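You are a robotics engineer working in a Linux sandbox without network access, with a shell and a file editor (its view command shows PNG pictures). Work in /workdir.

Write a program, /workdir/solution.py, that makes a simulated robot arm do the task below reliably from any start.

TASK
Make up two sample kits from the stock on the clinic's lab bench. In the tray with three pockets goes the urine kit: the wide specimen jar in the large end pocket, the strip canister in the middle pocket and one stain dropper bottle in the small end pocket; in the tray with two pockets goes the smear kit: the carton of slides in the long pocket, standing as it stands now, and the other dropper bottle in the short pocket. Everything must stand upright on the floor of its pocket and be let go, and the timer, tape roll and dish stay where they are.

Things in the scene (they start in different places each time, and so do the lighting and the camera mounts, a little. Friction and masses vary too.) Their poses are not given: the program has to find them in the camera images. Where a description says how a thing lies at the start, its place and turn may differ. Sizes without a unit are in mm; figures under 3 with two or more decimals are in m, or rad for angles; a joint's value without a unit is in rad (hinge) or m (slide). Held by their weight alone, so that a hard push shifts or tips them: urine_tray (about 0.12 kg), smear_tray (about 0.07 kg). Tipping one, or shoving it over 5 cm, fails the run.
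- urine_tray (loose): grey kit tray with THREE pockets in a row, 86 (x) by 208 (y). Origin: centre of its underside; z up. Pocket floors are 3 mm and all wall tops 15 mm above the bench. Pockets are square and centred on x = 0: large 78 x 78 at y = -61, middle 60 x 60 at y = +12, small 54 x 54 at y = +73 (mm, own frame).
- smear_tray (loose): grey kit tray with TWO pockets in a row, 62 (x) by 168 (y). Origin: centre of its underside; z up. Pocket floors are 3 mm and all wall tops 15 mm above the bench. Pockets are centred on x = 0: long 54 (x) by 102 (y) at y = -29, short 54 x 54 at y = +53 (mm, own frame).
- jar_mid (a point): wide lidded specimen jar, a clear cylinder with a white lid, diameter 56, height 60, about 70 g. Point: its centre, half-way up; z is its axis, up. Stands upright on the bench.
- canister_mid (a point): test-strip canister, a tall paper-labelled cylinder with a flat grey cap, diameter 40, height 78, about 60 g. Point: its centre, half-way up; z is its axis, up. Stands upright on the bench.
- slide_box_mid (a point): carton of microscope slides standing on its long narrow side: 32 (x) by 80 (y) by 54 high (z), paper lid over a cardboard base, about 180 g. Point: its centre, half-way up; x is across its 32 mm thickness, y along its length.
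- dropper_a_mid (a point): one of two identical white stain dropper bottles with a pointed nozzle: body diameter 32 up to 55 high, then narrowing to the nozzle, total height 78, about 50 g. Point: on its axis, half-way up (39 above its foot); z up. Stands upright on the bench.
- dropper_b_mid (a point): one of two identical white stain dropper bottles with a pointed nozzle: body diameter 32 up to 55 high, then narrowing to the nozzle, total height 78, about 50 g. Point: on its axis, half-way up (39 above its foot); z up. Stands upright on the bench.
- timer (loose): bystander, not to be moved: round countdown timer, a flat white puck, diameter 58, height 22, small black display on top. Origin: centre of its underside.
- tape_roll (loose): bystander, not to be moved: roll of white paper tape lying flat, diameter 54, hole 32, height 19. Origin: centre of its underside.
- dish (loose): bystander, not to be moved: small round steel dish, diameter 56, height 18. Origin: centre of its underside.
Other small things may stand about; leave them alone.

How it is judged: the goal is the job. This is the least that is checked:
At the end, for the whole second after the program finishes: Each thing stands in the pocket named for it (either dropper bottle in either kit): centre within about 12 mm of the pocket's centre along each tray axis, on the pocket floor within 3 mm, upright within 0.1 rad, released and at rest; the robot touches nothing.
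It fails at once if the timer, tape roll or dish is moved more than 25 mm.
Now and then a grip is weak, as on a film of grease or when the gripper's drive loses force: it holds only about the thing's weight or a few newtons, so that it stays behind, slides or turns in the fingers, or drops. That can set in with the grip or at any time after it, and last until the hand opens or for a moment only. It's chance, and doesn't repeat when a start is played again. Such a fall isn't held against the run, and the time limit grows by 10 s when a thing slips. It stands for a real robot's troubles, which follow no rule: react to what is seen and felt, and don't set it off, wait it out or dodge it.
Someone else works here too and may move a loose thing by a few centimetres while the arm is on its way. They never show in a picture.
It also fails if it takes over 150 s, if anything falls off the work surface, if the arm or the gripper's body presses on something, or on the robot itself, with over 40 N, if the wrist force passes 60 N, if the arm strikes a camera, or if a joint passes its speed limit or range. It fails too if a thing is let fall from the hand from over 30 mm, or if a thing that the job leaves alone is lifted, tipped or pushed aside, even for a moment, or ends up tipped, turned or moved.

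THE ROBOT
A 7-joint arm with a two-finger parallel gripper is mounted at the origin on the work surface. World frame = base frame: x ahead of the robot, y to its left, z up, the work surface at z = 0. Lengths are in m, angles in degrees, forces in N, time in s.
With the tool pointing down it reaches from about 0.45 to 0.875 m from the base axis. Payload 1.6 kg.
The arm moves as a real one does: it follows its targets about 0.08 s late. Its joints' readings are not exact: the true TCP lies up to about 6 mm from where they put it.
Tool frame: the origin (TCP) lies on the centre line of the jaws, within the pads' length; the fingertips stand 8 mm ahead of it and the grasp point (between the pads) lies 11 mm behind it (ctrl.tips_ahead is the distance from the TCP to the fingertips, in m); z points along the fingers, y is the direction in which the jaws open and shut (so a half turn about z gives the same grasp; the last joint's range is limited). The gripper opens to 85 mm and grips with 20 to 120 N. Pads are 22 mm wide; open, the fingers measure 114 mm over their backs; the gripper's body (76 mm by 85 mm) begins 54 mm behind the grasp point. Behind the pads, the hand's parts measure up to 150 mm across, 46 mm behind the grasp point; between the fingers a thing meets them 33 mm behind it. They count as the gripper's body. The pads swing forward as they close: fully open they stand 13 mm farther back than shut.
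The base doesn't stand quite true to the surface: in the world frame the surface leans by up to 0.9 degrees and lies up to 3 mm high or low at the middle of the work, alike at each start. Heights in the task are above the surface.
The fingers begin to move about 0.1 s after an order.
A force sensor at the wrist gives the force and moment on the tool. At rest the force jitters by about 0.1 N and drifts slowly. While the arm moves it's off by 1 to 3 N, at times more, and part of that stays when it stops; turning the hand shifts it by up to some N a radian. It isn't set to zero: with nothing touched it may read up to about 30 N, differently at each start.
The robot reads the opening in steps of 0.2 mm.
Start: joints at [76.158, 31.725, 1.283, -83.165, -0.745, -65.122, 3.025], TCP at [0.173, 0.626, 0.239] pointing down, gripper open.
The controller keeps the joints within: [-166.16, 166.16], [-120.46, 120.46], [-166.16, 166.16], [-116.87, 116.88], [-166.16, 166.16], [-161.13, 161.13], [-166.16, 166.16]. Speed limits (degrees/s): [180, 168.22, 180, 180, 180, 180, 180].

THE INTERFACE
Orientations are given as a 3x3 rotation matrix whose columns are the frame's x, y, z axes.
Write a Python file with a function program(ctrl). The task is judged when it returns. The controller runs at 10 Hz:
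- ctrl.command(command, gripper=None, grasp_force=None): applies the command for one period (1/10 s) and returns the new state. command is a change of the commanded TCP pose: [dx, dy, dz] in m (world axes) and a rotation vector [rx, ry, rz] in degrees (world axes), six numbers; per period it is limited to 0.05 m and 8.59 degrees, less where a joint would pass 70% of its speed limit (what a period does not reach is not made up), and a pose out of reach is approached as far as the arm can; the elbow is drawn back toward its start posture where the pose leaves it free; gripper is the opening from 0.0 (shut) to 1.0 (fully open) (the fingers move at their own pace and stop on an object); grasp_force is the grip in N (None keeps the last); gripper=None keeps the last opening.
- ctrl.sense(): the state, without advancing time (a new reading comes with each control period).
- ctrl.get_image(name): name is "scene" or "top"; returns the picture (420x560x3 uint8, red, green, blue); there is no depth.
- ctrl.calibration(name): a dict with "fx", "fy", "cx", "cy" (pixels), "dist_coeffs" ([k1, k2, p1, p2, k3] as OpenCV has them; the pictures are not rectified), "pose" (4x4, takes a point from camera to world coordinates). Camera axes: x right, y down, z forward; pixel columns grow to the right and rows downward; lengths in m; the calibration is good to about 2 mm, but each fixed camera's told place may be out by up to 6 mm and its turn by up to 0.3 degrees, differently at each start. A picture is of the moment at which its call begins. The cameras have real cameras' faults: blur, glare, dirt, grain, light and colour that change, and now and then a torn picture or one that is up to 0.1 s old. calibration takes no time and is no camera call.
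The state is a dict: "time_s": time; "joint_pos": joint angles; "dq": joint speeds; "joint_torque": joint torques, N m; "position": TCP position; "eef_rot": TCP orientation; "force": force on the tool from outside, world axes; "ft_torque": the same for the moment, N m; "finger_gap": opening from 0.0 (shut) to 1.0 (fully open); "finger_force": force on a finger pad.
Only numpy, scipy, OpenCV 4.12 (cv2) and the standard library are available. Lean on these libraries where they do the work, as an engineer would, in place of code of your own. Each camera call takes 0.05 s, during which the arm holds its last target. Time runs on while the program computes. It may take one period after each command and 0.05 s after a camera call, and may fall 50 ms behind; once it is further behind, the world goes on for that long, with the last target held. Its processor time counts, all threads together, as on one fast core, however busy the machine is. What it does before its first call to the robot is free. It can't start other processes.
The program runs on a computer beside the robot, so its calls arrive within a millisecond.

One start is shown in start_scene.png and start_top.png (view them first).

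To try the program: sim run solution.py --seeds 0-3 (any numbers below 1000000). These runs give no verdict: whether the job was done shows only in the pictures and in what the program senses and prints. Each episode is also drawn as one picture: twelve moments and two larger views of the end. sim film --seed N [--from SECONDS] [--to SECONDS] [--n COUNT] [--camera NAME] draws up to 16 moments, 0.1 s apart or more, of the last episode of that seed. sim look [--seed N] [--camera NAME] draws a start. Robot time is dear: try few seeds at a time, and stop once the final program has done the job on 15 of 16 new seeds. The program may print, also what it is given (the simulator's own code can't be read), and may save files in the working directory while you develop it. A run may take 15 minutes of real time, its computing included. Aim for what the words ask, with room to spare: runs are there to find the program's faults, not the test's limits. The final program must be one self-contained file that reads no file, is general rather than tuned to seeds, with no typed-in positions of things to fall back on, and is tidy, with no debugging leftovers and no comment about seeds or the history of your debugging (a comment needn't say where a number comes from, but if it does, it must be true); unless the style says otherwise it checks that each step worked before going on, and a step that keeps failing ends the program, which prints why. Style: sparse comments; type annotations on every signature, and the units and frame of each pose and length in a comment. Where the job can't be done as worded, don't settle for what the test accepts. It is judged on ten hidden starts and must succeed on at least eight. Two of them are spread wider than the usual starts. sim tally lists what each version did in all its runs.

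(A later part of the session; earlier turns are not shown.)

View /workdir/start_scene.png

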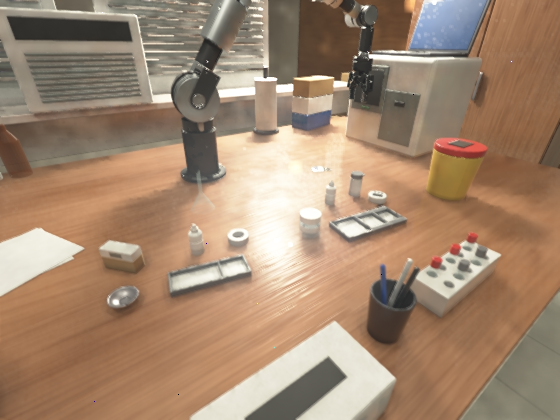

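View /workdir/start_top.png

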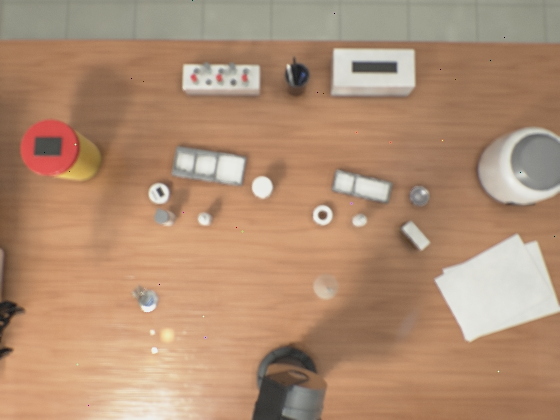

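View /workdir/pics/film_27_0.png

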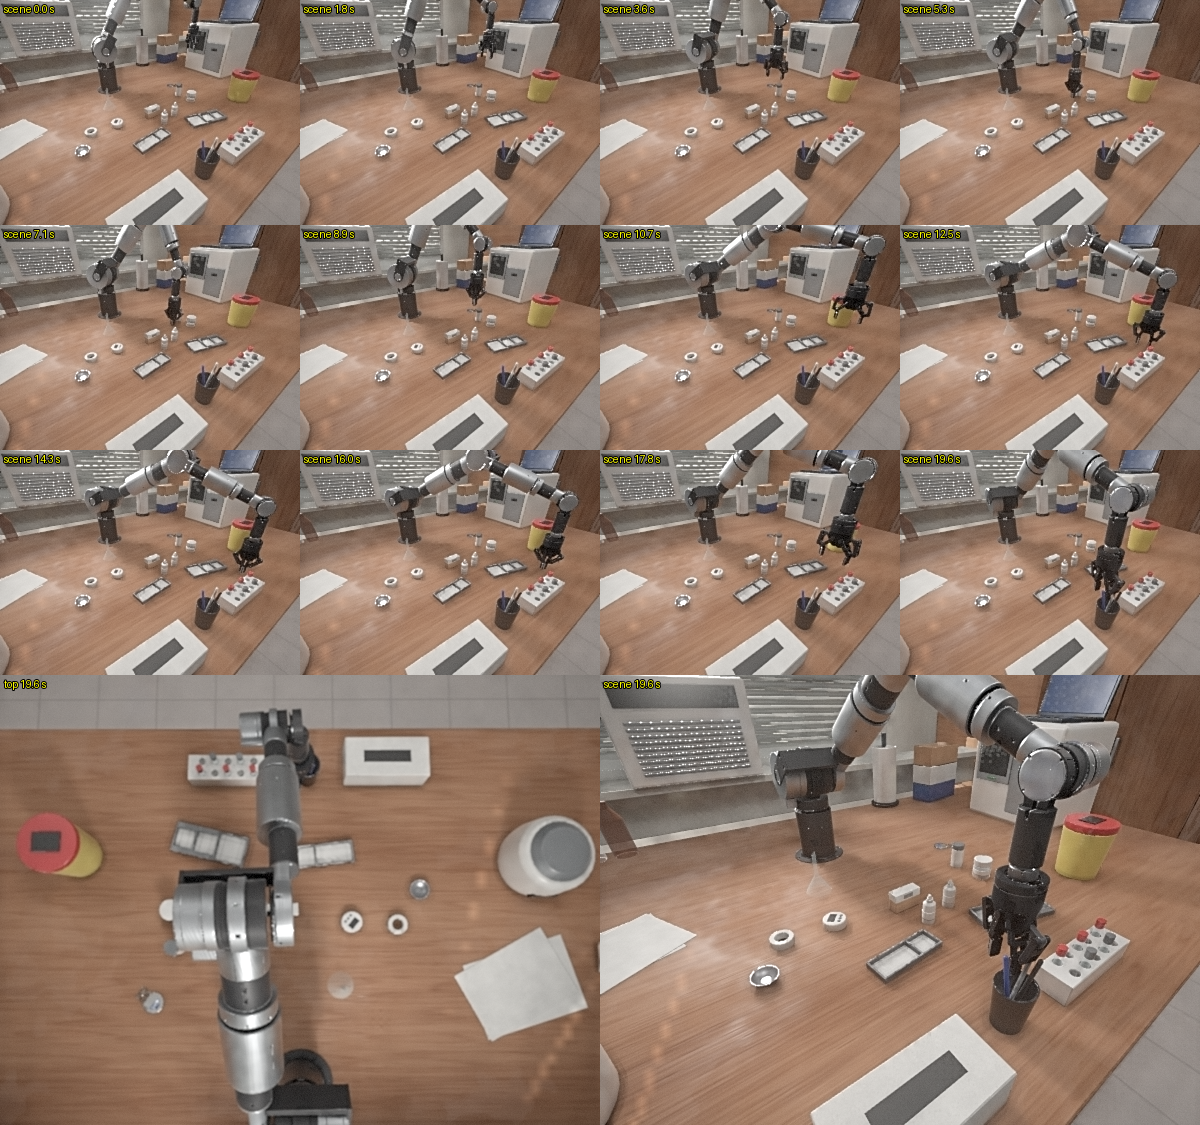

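```bash
cd /workdir; cat > chan.py <<'E'
import pickle,cv2,numpy as np
def unmix(img,roi):
    px=img[roi].reshape(-1,3)
    wood=np.median(px,0)
    b=px[:,2]-px[:,0]*wood[2]/wood[0]
    white=px[b>np.percentile(b,99)].mean(0)
    M=np.linalg.pinv(np.stack([white,wood],1))
    return img@M.T
rows=[]
for s in (0,5,7,9,11,13):
    d=pickle.load(open(f'data/s{s}.pkl','rb'));r=[]
    for c,roi in (('top',np.s_[110:290,110:450]),('scene',np.s_[150:330,90:430])):
        u=unmix(np.median(d[c][:3],0),roi)[roi]
        r+= [u[...,0]*200+40,u[...,1]*130+30]
    rows.append(np.hstack(r))
cv2.imwrite('ch.png',cv2.resize(np.clip(np.vstack(rows),0,255).astype(np.uint8),None,fx=1.45,fy=1.45))
E
python3 chan.py
```

View /workdir/ch.png

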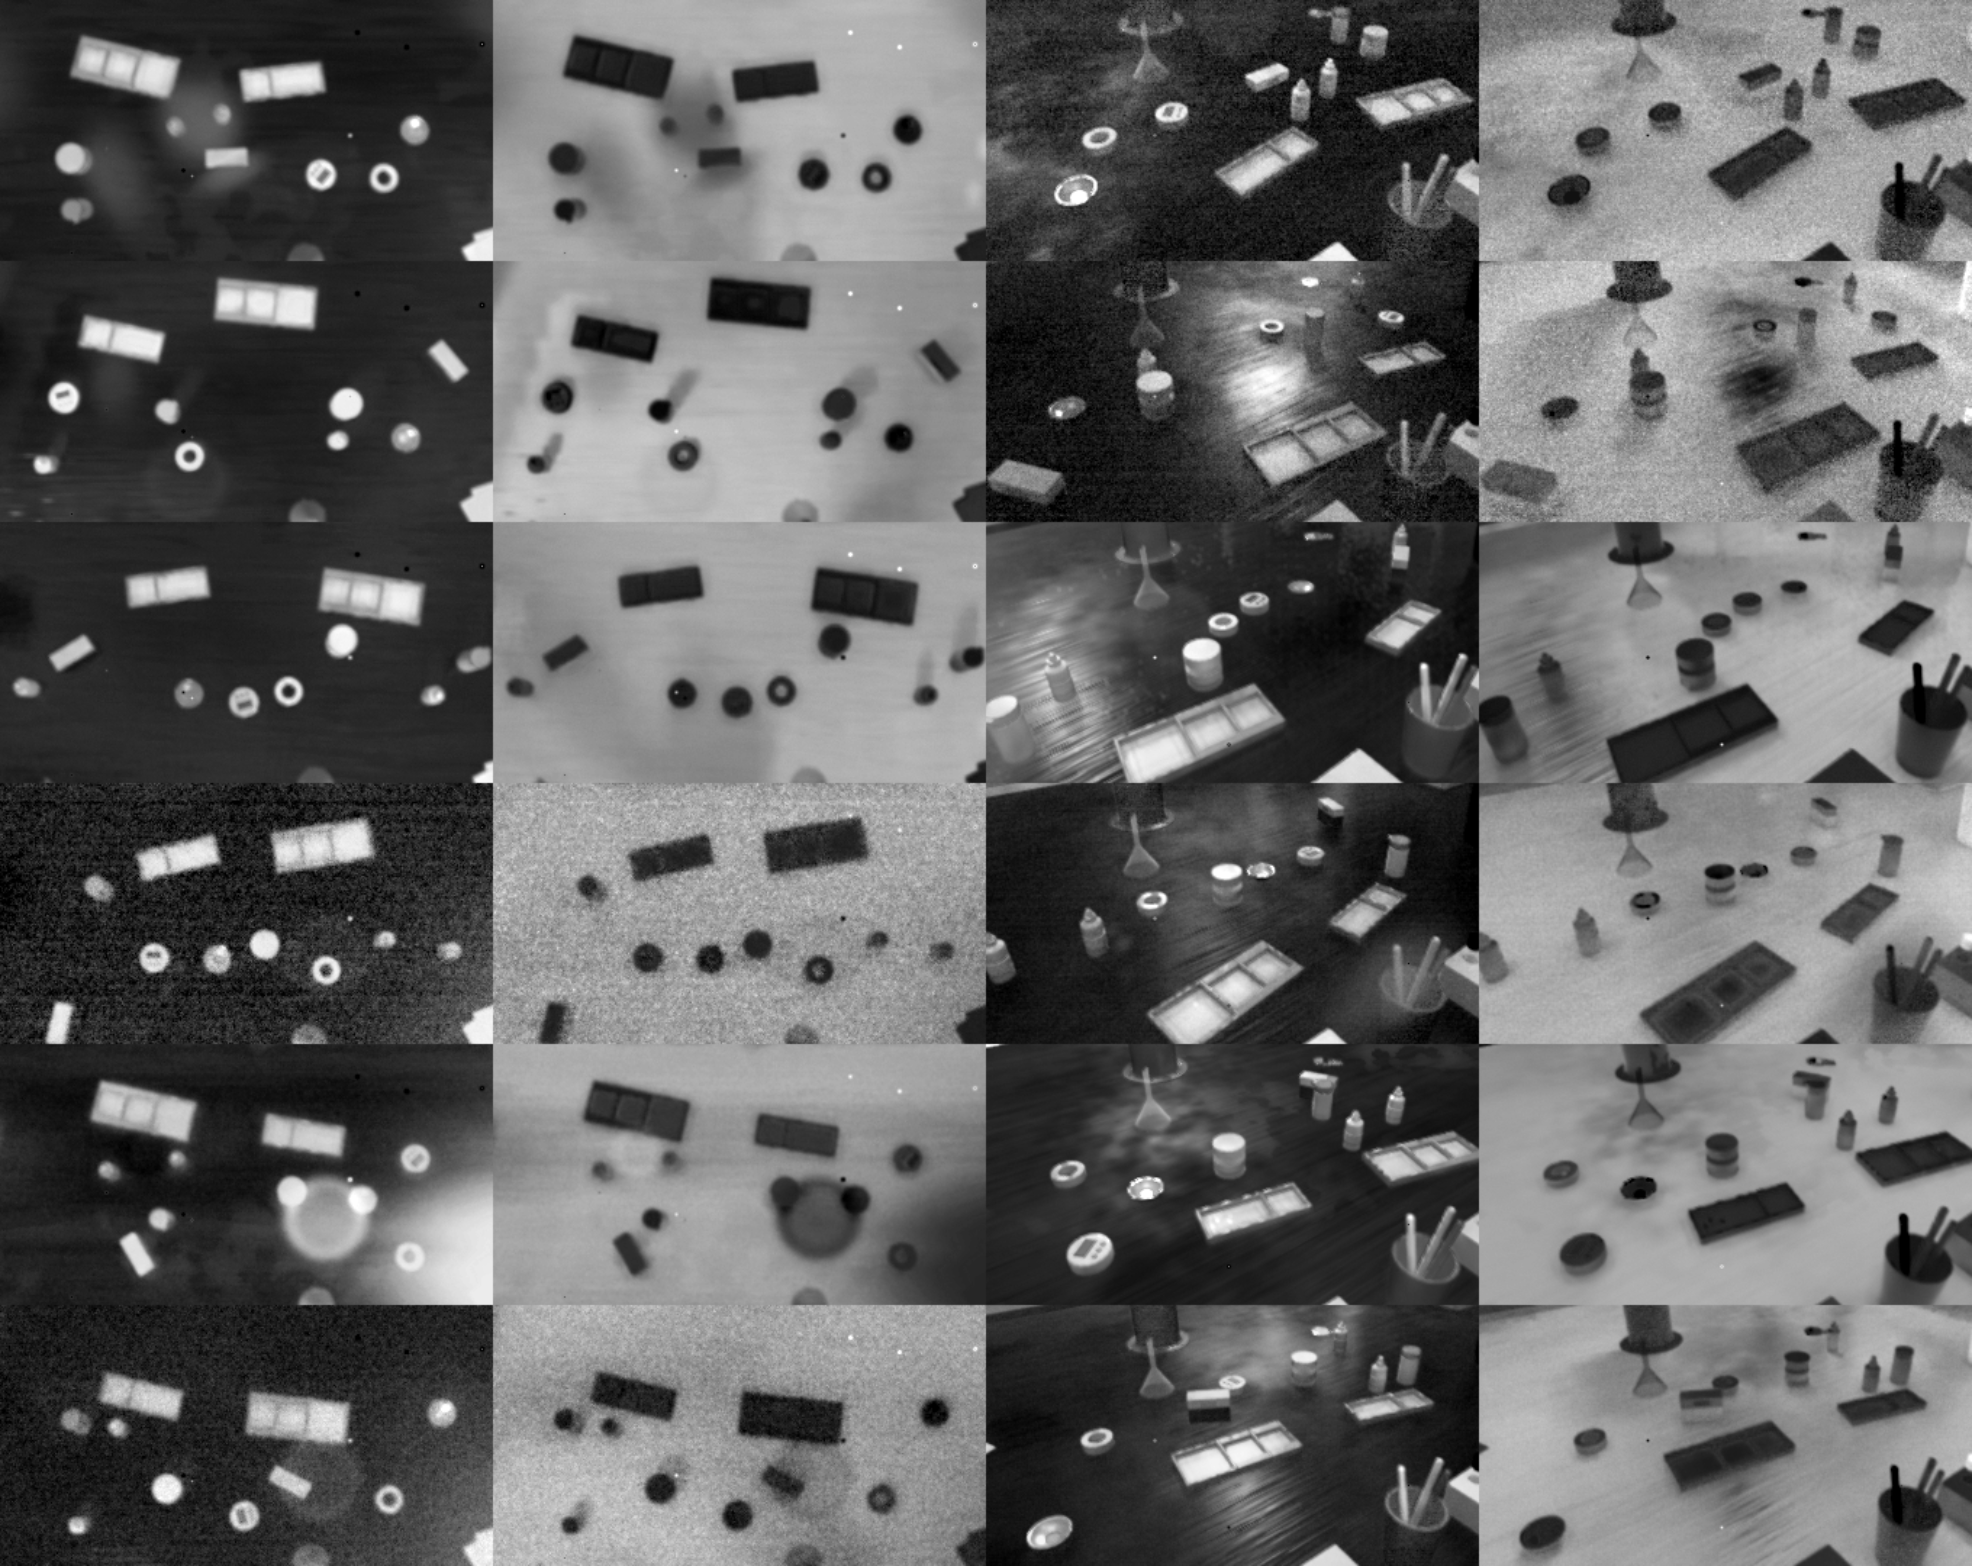

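```bash
mkdir -p /workdir/src; cd /workdir; cat > src/a_head.py <<'E'
"""Make up a urine kit and a smear kit from the stock on the bench.

Things are found by drawing their known shapes and fitting the drawings to both cameras.
Lengths are in m, angles in rad, forces in N and poses in the world frame unless noted.
"""
from __future__ import annotations

from dataclasses import dataclass, field, replace
from typing import Any, Callable, Iterable, Sequence

import cv2
import numpy as np
from scipy.ndimage import maximum_filter
from scipy.optimize import least_squares
from scipy.spatial.transform import Rotation

Array = np.ndarray
Tone = tuple[float, float]  # shares of white and of bench wood in a colour

UP = np.array([0.0, 0.0, 1.0])
BENCH = np.array([0.0, 0.0, 0.003])  # bench height z = BENCH . (x, y, 1), m, world frame


def bench_z(p: Array) -> float:
    return float(BENCH @ (p[0], p[1], 1.0))


def on_bench(p: Array, height: float = 0.0) -> Array:
    return np.array([p[0], p[1], bench_z(p) + height])


def turn(yaw: float) -> Array:
    c, s = np.cos(yaw), np.sin(yaw)
    return np.array([[c, -s, 0.0], [s, c, 0.0], [0.0, 0.0, 1.0]])


E
cat > src/b_shapes.py <<'E'
# ---------------------------------------------------------------- shapes

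WHITE, SIDE, GREY, DARK = (1.0, 0.05), (0.6, 0.35), (0.5, 0.0), (0.25, 0.1)
CARD, WOOD, BLACK = (0.05, 0.6), (0.0, 1.0), (0.1, 0.05)


@dataclass(frozen=True, eq=False)
class Shape:
    """Convex parts listed from the foot up; m, own frame, origin under the centre."""
    name: str
    size: tuple[float, float, float]
    parts: list[tuple[Array, Tone]]
    period: float = 0.0  # turn about z after which it looks the same; 0 if round
    pockets: tuple[float, ...] = ()  # y of each pocket's centre


def frustum(r0: float, z0: float, r1: float, z1: float) -> Array:
    """Corner points in m, from radii and heights in mm."""
    a = np.linspace(0, 2 * np.pi, 20, endpoint=False)
    return np.array([(r * np.cos(t), r * np.sin(t), z) for r, z in ((r0, z0), (r1, z1)) for t in a]) / 1000


def disc(r: float, z: float) -> Array:
    return frustum(r, z, r, z)[:20]


def block(xs: Iterable[float], ys: Iterable[float], zs: Iterable[float]) -> Array:
    """Corner points in m, from bounds in mm."""
    return np.array([(x, y, z) for x in xs for y in ys for z in zs]) / 1000


def tray_shape(name: str, width: float, length: float, pockets: list[tuple[float, float, float]]) -> Shape:
    """Sizes in mm; a pocket is (centre y, size x, size y) in the tray's frame."""
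    w, walls, edge = width / 2, [], -length / 2
    for y, sx, sy in pockets:
        span = (y - sy / 2, y + sy / 2)
        walls += [((-w, w), (edge, span[0])), ((-w, -sx / 2), span), ((sx / 2, w), span)]
        edge = span[1]
    walls.append(((-w, w), (edge, length / 2)))
    parts = [(block((-w, w), (-length / 2, length / 2), (3,)), WHITE)]
    parts += [(block(xs, ys, (1, 15)), DARK) for xs, ys in walls]
    parts += [(block(xs, ys, (15,)), GREY) for xs, ys in walls]
    return Shape(name, (width / 1000, length / 1000, 0.015), parts, 2 * np.pi, tuple(p[0] / 1000 for p in pockets))


URINE_TRAY = tray_shape("urine tray", 86, 208, [(-61, 78, 78), (12, 60, 60), (73, 54, 54)])
SMEAR_TRAY = tray_shape("smear tray", 62, 168, [(-29, 54, 102), (53, 54, 54)])
JAR = Shape("jar", (0.056, 0.056, 0.060), [
    (frustum(27, 0, 27, 46), (0.5, 0.4)), (frustum(28, 46, 28, 60), SIDE), (disc(28, 60), WHITE)])
CANISTER = Shape("canister", (0.040, 0.040, 0.078), [
    (frustum(19.5, 0, 19.5, 67), SIDE), (frustum(20, 67, 20, 78), DARK), (disc(20, 78), GREY)])
CARTON = Shape("carton", (0.032, 0.080, 0.054), [
    (block((-16, 16), (-40, 40), (0, 33)), CARD), (block((-16, 16), (-40, 40), (33, 54)), SIDE),
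    (block((-16, 16), (-40, 40), (54,)), WHITE)], np.pi)
DROPPER = Shape("dropper", (0.032, 0.032, 0.078), [
    (frustum(16, 0, 16, 53), SIDE), (frustum(16, 53, 8, 61), (0.85, 0.15)), (frustum(8, 61, 3, 78), (0.8, 0.2))])
TIMER = Shape("timer", (0.058, 0.058, 0.022), [
    (frustum(29, 0, 29, 22), SIDE), (disc(28, 22), WHITE), (disc(14, 22), (0.55, 0.05))])
TAPE = Shape("tape roll", (0.054, 0.054, 0.019), [
    (frustum(27, 0, 27, 19), SIDE), (disc(27, 19), WHITE), (disc(15, 19), (0.15, 0.4))])
DISH = Shape("dish", (0.056, 0.056, 0.018), [(frustum(18, 0, 28, 18), DARK), (disc(28, 18), (0.6, 0.0))])
INVENTORY = (URINE_TRAY, SMEAR_TRAY, JAR, CANISTER, CARTON, DROPPER, DROPPER, TIMER, TAPE, DISH)


@dataclass(eq=False)
class Thing:
    shape: Shape
    pos: Array  # origin, m, world frame
    rot: Array  # own axes in the world frame

    def world(self, points: Array) -> Array:
        return points @ self.rot.T + self.pos

    @property
    def centre(self) -> Array:
        return self.world(UP * self.shape.size[2] / 2)

    @property
    def corners(self) -> Array:
        return self.world(np.vstack([points for points, _ in self.shape.parts]))

    @property
    def upright(self) -> bool:
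        return self.rot[2, 2] > 0.9

    def moved(self, shift: Array, yaw: float = 0.0) -> Thing:
        """A copy turned about the vertical through its centre, then shifted."""
        spin = turn(yaw)
        return Thing(self.shape, self.centre + spin @ (self.pos - self.centre) + shift, spin @ self.rot)

    def clearance(self, points: Array) -> Array:
        """Level distance from the footprint to each point; negative inside."""
        return -np.array([cv2.pointPolygonTest(self.footprint(), (float(p[0]), float(p[1])), True) for p in points])

    def footprint(self) -> Array:
        return cv2.convexHull(self.corners[:, :2].astype(np.float32))


def resting(shape: Shape, rot: Array, p: Array) -> Thing:
    """The shape on the bench with its centre over p."""
    thing = Thing(shape, np.zeros(3), rot)
    return thing.moved(on_bench(p) - (*thing.centre[:2], thing.corners[:, 2].min()))


def overlap(a: Thing, b: Thing) -> float:
    """Share of the smaller footprint that the two have in common."""
    fa, fb = a.footprint() * 1000, b.footprint() * 1000
    return cv2.intersectConvexConvex(fa, fb)[0] / min(cv2.contourArea(fa), cv2.contourArea(fb))


E
cat > src/c_vision.py <<'E'
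# ---------------------------------------------------------------- vision

WORK_X, WORK_Y, WORK_REACH = (0.28, 0.86), (-0.52, 0.52), (0.38, 0.90)  # searched bench, m, world frame
FINE = 4  # drawing samples per pixel
WEIGHTS = np.array([1.0, 0.7], np.float32)  # shadows make the wood channel the less telling


class Camera:
    def __init__(self, name: str, calibration: dict[str, Any], blur: float) -> None:
        self.name, self.blur = name, blur  # blur in pixels
        self.k = np.array([[calibration["fx"], 0, calibration["cx"]], [0, calibration["fy"], calibration["cy"]], [0, 0, 1]])
        self.distortion = np.asarray(calibration["dist_coeffs"], float)
        pose = np.asarray(calibration["pose"], float)
        self.rot, self.pos = pose[:3, :3], pose[:3, 3]  # camera frame to world frame
        self.planes = np.zeros((0, 0, 2), np.float32)
        self.hidden = np.zeros((0, 0), np.uint8)

    def project(self, points: Array) -> Array:
        q = (points - self.pos) @ self.rot @ self.k.T
        return q[..., :2] / q[..., 2:]

    def cast(self, pixel: Array, z: float) -> Array:
        """The world point at height z that a pixel looks at."""
        ray = self.rot @ np.linalg.solve(self.k, (*pixel, 1.0))
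        return self.pos + ray * (z - self.pos[2]) / ray[2]

    def cover(self, hulls: Iterable[Array], size: tuple[int, ...]) -> Array:
        mask = np.zeros(size[:2], np.uint8)
        for points in hulls:
            cv2.fillConvexPoly(mask, cv2.convexHull(np.round(self.project(points)).astype(np.int32)), 1)
        return mask

    def load(self, frames: list[Array], blockers: Sequence[Array] = ()) -> None:
        """Unmix pictures into white and wood, less the bare bench; blockers are hulls that hide things."""
        image = cv2.undistort(np.median(frames, axis=0).astype(np.float32), self.k, self.distortion)
        self.hidden = self.cover(blockers, image.shape)
        work = self.cover([block((350, 760), (-400, 400), (0,))], image.shape)
        pixels = image[work > self.hidden] if np.any(work > self.hidden) else image[work > 0]
        wood = np.median(pixels[::5], axis=0)
        paleness = pixels[:, 2] - pixels[:, 0] * wood[2] / wood[0]
        white = pixels[paleness >= np.percentile(paleness, 99)].mean(axis=0)
        planes = cv2.transform(image, np.linalg.pinv(np.column_stack([white, wood])))
        small = cv2.resize(planes, None, fx=0.25, fy=0.25, interpolation=cv2.INTER_AREA)
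        small = np.clip(small * 100 + 50, 0, 255).astype(np.uint8)
        bare = cv2.merge([cv2.medianBlur(c, 25) for c in cv2.split(small)]).astype(np.float32)
        self.planes = (planes - (cv2.resize(bare, image.shape[1::-1]) - 50) / 100) * WEIGHTS

    def window(self, points: Array, margin: int) -> tuple[int, int, int, int]:
        """Pixel bounds (left, top, right, bottom) around world points, cut to the picture."""
        pixels = self.project(points)
        limit = self.hidden.shape[::-1]
        low = np.clip(pixels.min(axis=0) - margin, 0, np.subtract(limit, 2)).astype(int)
        high = np.clip(pixels.max(axis=0) + margin + 1, low + 2, limit).astype(int)
        return low[0], low[1], high[0], high[1]

    def draw(self, box: tuple[int, int, int, int], shown: Sequence[Thing], others: Sequence[Thing] = ()) -> tuple[Array, Array]:
        """The planes expected in a window, and how much of each pixel `shown` takes."""
        width, height = box[2] - box[0], box[3] - box[1]
        canvas = np.full((height * FINE, width * FINE, 3), (0, 200, 0), np.uint8)
        for thing in sorted([*shown, *others], key=lambda t: (not t.shape.pockets, -np.linalg.norm((t.centre - self.pos)[:2]))):
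            from_head = (self.pos - thing.centre) @ thing.rot[:, 2] > 0
            for points, tone in thing.shape.parts[::1 if from_head else -1]:
                pixels = (self.project(thing.world(points)) - box[:2] + 0.5) * FINE - 0.5
                hull = cv2.convexHull(np.round(pixels * 16).astype(np.int32))
                cv2.fillConvexPoly(canvas, hull, (200 * tone[0], 200 * tone[1], 200 * (thing in shown)), shift=4)
        image = cv2.resize(canvas, (width, height), interpolation=cv2.INTER_AREA).astype(np.float32) / 200
        image = cv2.GaussianBlur(image, (0, 0), self.blur)
        return (image[..., :2] - np.float32(WOOD)) * WEIGHTS, image[..., 2]

    def propose(self, thing: Thing, reach: float, planes: Array) -> list[tuple[float, Thing]]:
        """Best template matches for a thing slid up to `reach` over the bench."""
        box = self.window(thing.corners, 4)
        template = self.draw(box, [thing])[0]
        area = self.window(np.vstack([thing.corners + d for d in block((-1e3, 1e3), (-1e3, 1e3), (0,)) * reach]), 5)
        match = cv2.matchTemplate(planes[area[1]:area[3], area[0]:area[2]], template, cv2.TM_CCOEFF_NORMED)
        found = []
        for v, u in np.argwhere((match == maximum_filter(match, 7)) & (match > 0.3)):
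            pixel = self.project(thing.centre) + (u + area[0] - box[0], v + area[1] - box[1])
            shift = self.cast(pixel, thing.centre[2]) - thing.centre
            if np.abs(shift).max() <= reach:
                found.append((float(match[v, u]), thing.moved(shift + UP * (BENCH[:2] @ shift[:2]))))
        return found


class Patch:
    """The pixels around some things in one picture, for judging poses near theirs."""

    def __init__(self, camera: Camera, shown: Sequence[Thing], others: Sequence[Thing]) -> None:
        self.camera = camera
        self.box = box = camera.window(np.vstack([t.corners for t in shown]), 7)
        self.others = [t for t in others if self.touches(camera.window(t.corners, 2))]
        crop = np.s_[box[1]:box[3], box[0]:box[2]]
        own = camera.draw(box, shown, self.others)[1] > 0.5
        near = cv2.dilate(own.astype(np.uint8), cv2.getStructuringElement(cv2.MORPH_ELLIPSE, (11, 11)))
        self.mask = near > camera.hidden[crop]
        whole = cv2.contourArea(cv2.convexHull(camera.project(np.vstack([t.corners for t in shown])).astype(np.float32)))
        self.visible = min(1.0, np.count_nonzero(own & self.mask) / max(whole, 1.0))
        v, u = np.nonzero(self.mask)
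        self.ramp = np.linalg.qr(np.column_stack([np.ones(len(u)), u, v]))[0]
        self.seen = self.flatten(camera.planes[crop])
        self.empty = max(float(np.sum(self.residual([]) ** 2)), 1e-6)

    def touches(self, box: tuple[int, int, int, int]) -> bool:
        return box[0] < self.box[2] and box[2] > self.box[0] and box[1] < self.box[3] and box[3] > self.box[1]

    def flatten(self, planes: Array) -> Array:
        values = planes[self.mask]
        return (values - self.ramp @ (self.ramp.T @ values)).ravel()

    def residual(self, shown: Sequence[Thing]) -> Array:
        model = self.flatten(self.camera.draw(self.box, shown, self.others)[0])
        return self.seen - model * np.clip(model @ self.seen / (model @ model + 1e-6), 0.3, 1.5)

    def score(self, shown: Sequence[Thing]) -> float:
        """Share of the otherwise unexplained pattern that the things explain."""
        return max(0.0, 1 - float(np.sum(self.residual(shown) ** 2)) / self.empty)


def fit(cameras: Sequence[Camera], pose: Callable[[Array], list[Thing]], count: int, others: Sequence[Thing]) -> tuple[Array, float]:
    """Refine the `count` parameters of a pose (each in about mm, from zero); return them and a score."""
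    x = np.zeros(count)
    patches = [p for p in (Patch(c, pose(x), others) for c in cameras) if p.visible > 0.15]
    if not patches:
        return x, 0.0
    scales = [1 / max(np.linalg.norm(p.residual(pose(x))), 1e-3) for p in patches]

    def residual(x: Array) -> Array:
        shown = pose(x)
        return np.concatenate([p.residual(shown) * s for p, s in zip(patches, scales)] + [x * 0.01])

    def jacobian(x: Array) -> Array:
        return np.column_stack([(residual(x + d) - residual(x - d)) / 2 for d in np.eye(count)])

    x = least_squares(residual, x, jacobian, x_scale=5.0, ftol=5e-3, max_nfev=8).x
    return x, float(np.average([p.score(pose(x)) for p in patches], weights=[p.visible for p in patches]))


def slide(thing: Thing, x: Array) -> Thing:
    """Shift over the bench by x[:2] mm and turn so that the ends move x[2] mm."""
    shift = np.append(x[:2], BENCH[:2] @ x[:2]) / 1000
    return thing.moved(shift, x[2] / (500 * max(thing.shape.size)) if len(x) > 2 else 0.0)


def refine(cameras: Sequence[Camera], thing: Thing, others: Sequence[Thing]) -> tuple[float, Thing]:
    turns = bool(thing.shape.period) or not thing.upright
    x, score = fit(cameras, lambda x: [slide(thing, x)], 2 + turns, others)
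    return score, slide(thing, x)


def distinct(found: list[tuple[float, Thing]], count: int) -> list[Thing]:
    """The best few proposals that differ in place or heading."""
    kept: list[Thing] = []
    for _, thing in sorted(found, key=lambda f: -f[0]):
        if all(np.linalg.norm(thing.centre - k.centre) > 0.015 or np.trace(thing.rot.T @ k.rot) < 0 for k in kept):
            kept.append(thing)
            if len(kept) == count:
                break
    return kept


def headings(shape: Shape) -> list[Array]:
    return [turn(a) for a in np.arange(0, shape.period or 0.1, np.radians(12))]


def sweep(camera: Camera, shape: Shape, rots: Sequence[Array], planes: Array, count: int) -> list[Thing]:
    """Proposals from the whole work area, searched in tiles because perspective changes across it."""
    half = 0.3 if shape.pockets else 0.09
    xs, ys = (np.arange(low + half, high + half, 2 * half) for low, high in (WORK_X, WORK_Y))
    found = [f for x in xs for y in ys for rot in rots
             for f in camera.propose(resting(shape, rot, np.array([x, y])), half + 0.003, planes)]
    return distinct([f for f in found if in_work_area(f[1].centre)], count)


def in_work_area(p: Array) -> bool:
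    return WORK_X[0] < p[0] < WORK_X[1] and WORK_Y[0] < p[1] < WORK_Y[1] and WORK_REACH[0] < np.hypot(*p[:2]) < WORK_REACH[1]


def without(camera: Camera, things: Sequence[Thing]) -> Array:
    """The planes with known things and hidden pixels blanked."""
    known = cv2.dilate(camera.cover([t.corners for t in things], camera.hidden.shape), np.ones((3, 3), np.uint8))
    return camera.planes * ((known | camera.hidden) == 0)[..., None]


def align(top: Camera, side: Camera, things: Sequence[Thing]) -> None:
    """Correct the side camera's pose so that it sees things where the top camera does."""
    points, pixels, weights = [], [], []
    for thing in things:
        others = [t for t in things if t is not thing]
        score, seen = refine([side], refine([side], thing, others)[1], others)
        for y in thing.shape.pockets or (0.0,):
            local = np.array([0.0, y, thing.shape.size[2] / 2])
            points.append(thing.world(local))
            pixels.append(side.project(seen.world(local)))
            weights.append(score ** 2)
    rot, pos = side.rot, side.pos

    def residual(x: Array) -> Array:
        side.rot, side.pos = Rotation.from_rotvec(x[:3] * 0.004).as_matrix() @ rot, pos + x[3:] * 0.006
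        return np.append((side.project(np.array(points)) - pixels) * np.array(weights)[:, None] / 0.3, x)

    residual(least_squares(residual, np.zeros(6), loss="soft_l1").x)


def survey(top: Camera, side: Camera) -> list[tuple[float, Thing]]:
    """Find every thing of the inventory, the surest first."""
    chosen: list[tuple[float, Thing]] = []
    for shapes in (INVENTORY[:2], INVENTORY[2:]):
        known = [t for _, t in chosen]
        planes = without(top, known)
        candidates = []
        for shape in dict.fromkeys(shapes):
            for guess in sweep(top, shape, headings(shape), planes, 4 if shape.period else 7):
                above, thing = refine([top], guess, known)
                aside = refine([side], thing, known)[0]
                candidates.append((0.6 * above + 0.4 * aside, thing))
        for score, thing in sorted(candidates, key=lambda c: -c[0]):
            wanted = sum(t.shape is thing.shape for _, t in chosen) < INVENTORY.count(thing.shape)
            if wanted and all(overlap(thing, t) < 0.2 for _, t in chosen):
                chosen.append((score, thing))
        align(top, side, [t for _, t in chosen])
    return chosen


E
cat > tv.py <<'E'
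import sys,pickle,time,cv2,numpy as np,types
cv2.setNumThreads(1)
M=types.ModuleType('m');sys.modules['m']=M
exec(''.join(open(f'src/{n}.py').read() for n in('a_head','b_shapes','c_vision')),M.__dict__)
from m import *
def load(s):
    d=pickle.load(open(f'data/s{s}.pkl','rb'))
    cs=[Camera('top',d['cal']['top'],1.1),Camera('scene',d['cal']['scene'],0.8)]
    for c in cs:c.load(d[c.name])
    return d,cs
def overlay(img,c,things,z=3):
    im=cv2.resize(cv2.undistort(img,c.k,c.distortion),None,fx=z,fy=z,interpolation=cv2.INTER_CUBIC)
    for t in things:
        h=cv2.convexHull(np.round((c.project(t.corners)+.5)*z-.5).astype(np.int32))
        cv2.polylines(im,[h],True,(0,255,0),1); cv2.putText(im,t.shape.name[:4],tuple(int(v) for v in h[:,0].min(0)),0,.5,(0,0,255),1)
    return im
def one(s):
    d,(top,side)=load(s);t0=time.process_time()
    ch=survey(top,side);dt=time.process_time()-t0
    th=[t for _,t in ch];out=f'{s} {dt:.1f}s n={len(th)} '
    for sc,t in sorted(ch,key=lambda c:INVENTORY.index(c[1].shape)):
        o=[u for u in th if u is not t]
        a,ta=refine([top],t,o);b,tb=refine([side],t,o)
        out+=f'{t.shape.name[:3]} {a*100:.0f}/{b*100:.0f} {np.linalg.norm(ta.pos-tb.pos)*1e3:.1f}| '
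    pickle.dump(([(t.shape.name,t.pos,t.rot) for t in th],side.rot,side.pos),open(f'data/r{s}.pkl','wb'))
    return out,overlay(d['top'][0],top,th,2)[220:600,220:900]
if __name__=='__main__':
    from multiprocessing import Pool
    S=range(int(sys.argv[1]),int(sys.argv[2]))
    R=Pool(4).map(one,S)
    for o,_ in R:print(o)
    ims=[r[1] for r in R]
    for g in range(0,len(ims),12): cv2.imwrite(f'o{g//12}.png',np.vstack([np.hstack(ims[i:i+3]) for i in range(g,g+12,3)])[...,::-1])
E
export OMP_NUM_THREADS=1 OPENBLAS_NUM_THREADS=1; python3 tv.py 0 24
```

```text
0 3.2s n=10 uri 96/91 0.7| sme 97/92 0.4| jar 98/92 1.0| can 93/82 1.2| car 93/88 1.1| dro 94/91 1.9| dro 94/89 1.4| tim 96/87 0.2| tap 96/87 0.6| dis 93/71 0.3| 
1 3.4s n=10 uri 94/86 0.2| sme 96/91 0.2| jar 96/87 1.2| can 87/27 2.8| car 96/60 2.1| dro 94/41 1.1| dro 96/56 0.7| tim 96/91 1.5| tap 96/87 1.8| dis 93/80 1.3| 
2 3.1s n=10 uri 96/95 0.4| sme 96/91 0.5| jar 96/94 3.1| can 88/88 1.8| car 97/91 1.8| dro 95/96 1.4| dro 95/84 1.5| tim 94/95 1.3| tap 93/84 1.9| dis 93/81 2.4| 
3 3.1s n=10 uri 96/82 0.7| sme 98/91 1.7| jar 99/27 4.0| can 95/92 2.0| car 99/94 2.7| dro 95/93 2.7| dro 98/80 4.7| tim 96/79 0.6| tap 93/88 0.5| dis 93/80 1.7| 
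4 3.1s n=10 uri 98/86 0.3| sme 99/92 0.4| jar 99/74 1.8| can 94/93 3.0| car 99/95 1.9| dro 97/87 0.9| dro 97/93 2.3| tim 96/93 0.8| tap 95/90 0.3| dis 98/71 3.3| 
5 3.0s n=10 uri 98/75 0.7| sme 97/88 0.4| jar 93/75 1.1| can 91/9 4.4| car 97/88 0.5| dro 97/80 4.1| dro 92/38 2.7| tim 93/83 1.6| tap 92/30 6.6| dis 94/80 2.8| 
6 3.2s n=10 uri 96/92 0.2| sme 97/92 0.1| jar 96/90 0.7| can 91/78 1.4| car 96/62 9.7| dro 96/80 2.7| dro 96/81 3.1| tim 95/90 0.9| tap 93/89 1.8| dis 92/80 1.1| 
7 3.3s n=10 uri 97/89 0.1| sme 98/94 0.5| jar 95/92 1.2| can 92/55 3.7| car 98/89 1.7| dro 98/91 1.0| dro 95/0 4.7| tim 94/93 1.2| tap 94/89 0.9| dis 94/83 2.7| 
8 3.2s n=10 uri 94/90 0.4| sme 96/88 0.4| jar 97/94 0.6| can 89/89 3.7| car 99/91 2.7| dro 97/89 2.3| dro 95/37 4.1| tim 95/89 0.7| tap 95/39 2.8| dis 93/46 1.9| 
9 3.0s n=10 uri 94/91 0.6| sme 96/93 1.0| jar 97/75 1.4| can 86/90 1.2| car 96/72 5.7| dro 93/86 2.2| dro 88/89 1.2| tim 93/87 0.9| tap 92/79 2.2| dis 90/69 1.3| 
10 3.0s n=10 uri 97/94 0.3| sme 98/94 0.4| jar 98/78 0.3| can 93/73 0.0| car 98/94 0.3| dro 94/65 5.5| dro 95/62 0.3| tim 95/94 0.2| tap 95/90 1.1| dis 93/79 0.0| 
11 2.9s n=10 uri 93/94 0.5| sme 96/94 0.3| jar 85/92 1.1| can 88/73 3.5| car 96/85 2.7| dro 95/93 1.5| dro 89/92 1.6| tim 95/90 1.4| tap 91/89 1.4| dis 86/74 1.4| 
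12 3.3s n=10 uri 97/89 0.3| sme 98/92 0.1| jar 97/89 0.7| can 95/58 3.9| car 98/92 0.7| dro 95/58 1.9| dro 96/39 1.1| tim 95/86 0.5| tap 95/15 7.8| dis 92/89 0.1| 
13 3.1s n=10 uri 93/87 0.3| sme 96/91 0.2| jar 97/71 0.9| can 87/91 3.2| car 89/51 1.3| dro 93/89 1.8| dro 90/25 6.2| tim 58/0 2.4| tap 94/88 0.2| dis 89/88 0.7| 
14 3.2s n=10 uri 96/77 0.9| sme 97/87 0.7| jar 97/90 1.0| can 92/72 4.3| car 98/51 2.1| dro 97/84 2.8| dro 94/0 15.4| tim 95/66 4.1| tap 95/84 3.6| dis 95/82 0.4| 
15 3.1s n=10 uri 97/90 0.8| sme 98/92 0.6| jar 97/86 1.0| can 93/61 3.2| car 97/65 3.7| dro 97/86 2.0| dro 97/78 1.7| tim 96/88 2.8| tap 95/83 1.1| dis 94/82 1.6| 
16 3.3s n=10 uri 97/85 0.3| sme 98/92 1.5| jar 98/75 0.8| can 95/60 5.5| car 97/88 0.7| dro 96/74 1.9| dro 97/77 1.0| tim 94/85 0.5| tap 94/86 1.3| dis 91/89 1.7| 
17 3.4s n=10 uri 97/94 0.3| sme 98/93 0.3| jar 98/93 0.5| can 95/95 2.1| car 98/96 0.0| dro 98/93 4.4| dro 96/43 6.6| tim 95/87 1.4| tap 95/87 0.0| dis 95/69 0.8| 
18 3.1s n=10 uri 96/85 0.2| sme 98/89 0.6| jar 98/94 1.6| can 86/70 1.4| car 98/90 0.6| dro 92/88 4.2| dro 98/79 1.2| tim 95/76 1.1| tap 97/78 0.9| dis 96/63 3.1| 
19 2.8s n=10 uri 98/94 0.2| sme 99/94 0.3| jar 98/87 0.5| can 93/90 4.1| car 97/90 0.9| dro 98/87 2.1| dro 94/86 4.5| tim 96/82 1.0| tap 97/84 0.8| dis 97/75 4.7| 
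20 3.1s n=10 uri 96/94 0.2| sme 98/94 0.7| jar 93/81 0.5| can 96/93 2.5| car 97/91 1.2| dro 96/95 3.1| dro 96/94 2.9| tim 95/85 1.4| tap 96/90 1.3| dis 96/60 1.6| 
21 3.0s n=10 uri 98/85 0.3| sme 99/84 0.7| jar 98/87 1.0| can 92/70 4.1| car 95/83 2.3| dro 97/68 3.0| dro 96/80 3.9| tim 96/85 2.0| tap 94/78 1.4| dis 92/83 0.6| 
22 3.0s n=10 uri 96/92 0.4| sme 98/93 0.7| jar 97/89 0.2| can 90/79 2.9| car 97/87 1.0| dro 96/82 3.8| dro 90/74 1.8| tim 92/89 1.3| tap 95/90 1.2| dis 91/74 4.6| 
23 3.2s n=10 uri 96/84 0.5| sme 98/84 0.4| jar 97/91 0.8| can 93/79 2.4| car 98/93 1.0| dro 96/84 0.7| dro 96/0 0.6| tim 91/68 0.8| tap 95/80 0.0| dis 95/75 5.4|
```

View /workdir/o0.png

View /workdir/o1.png

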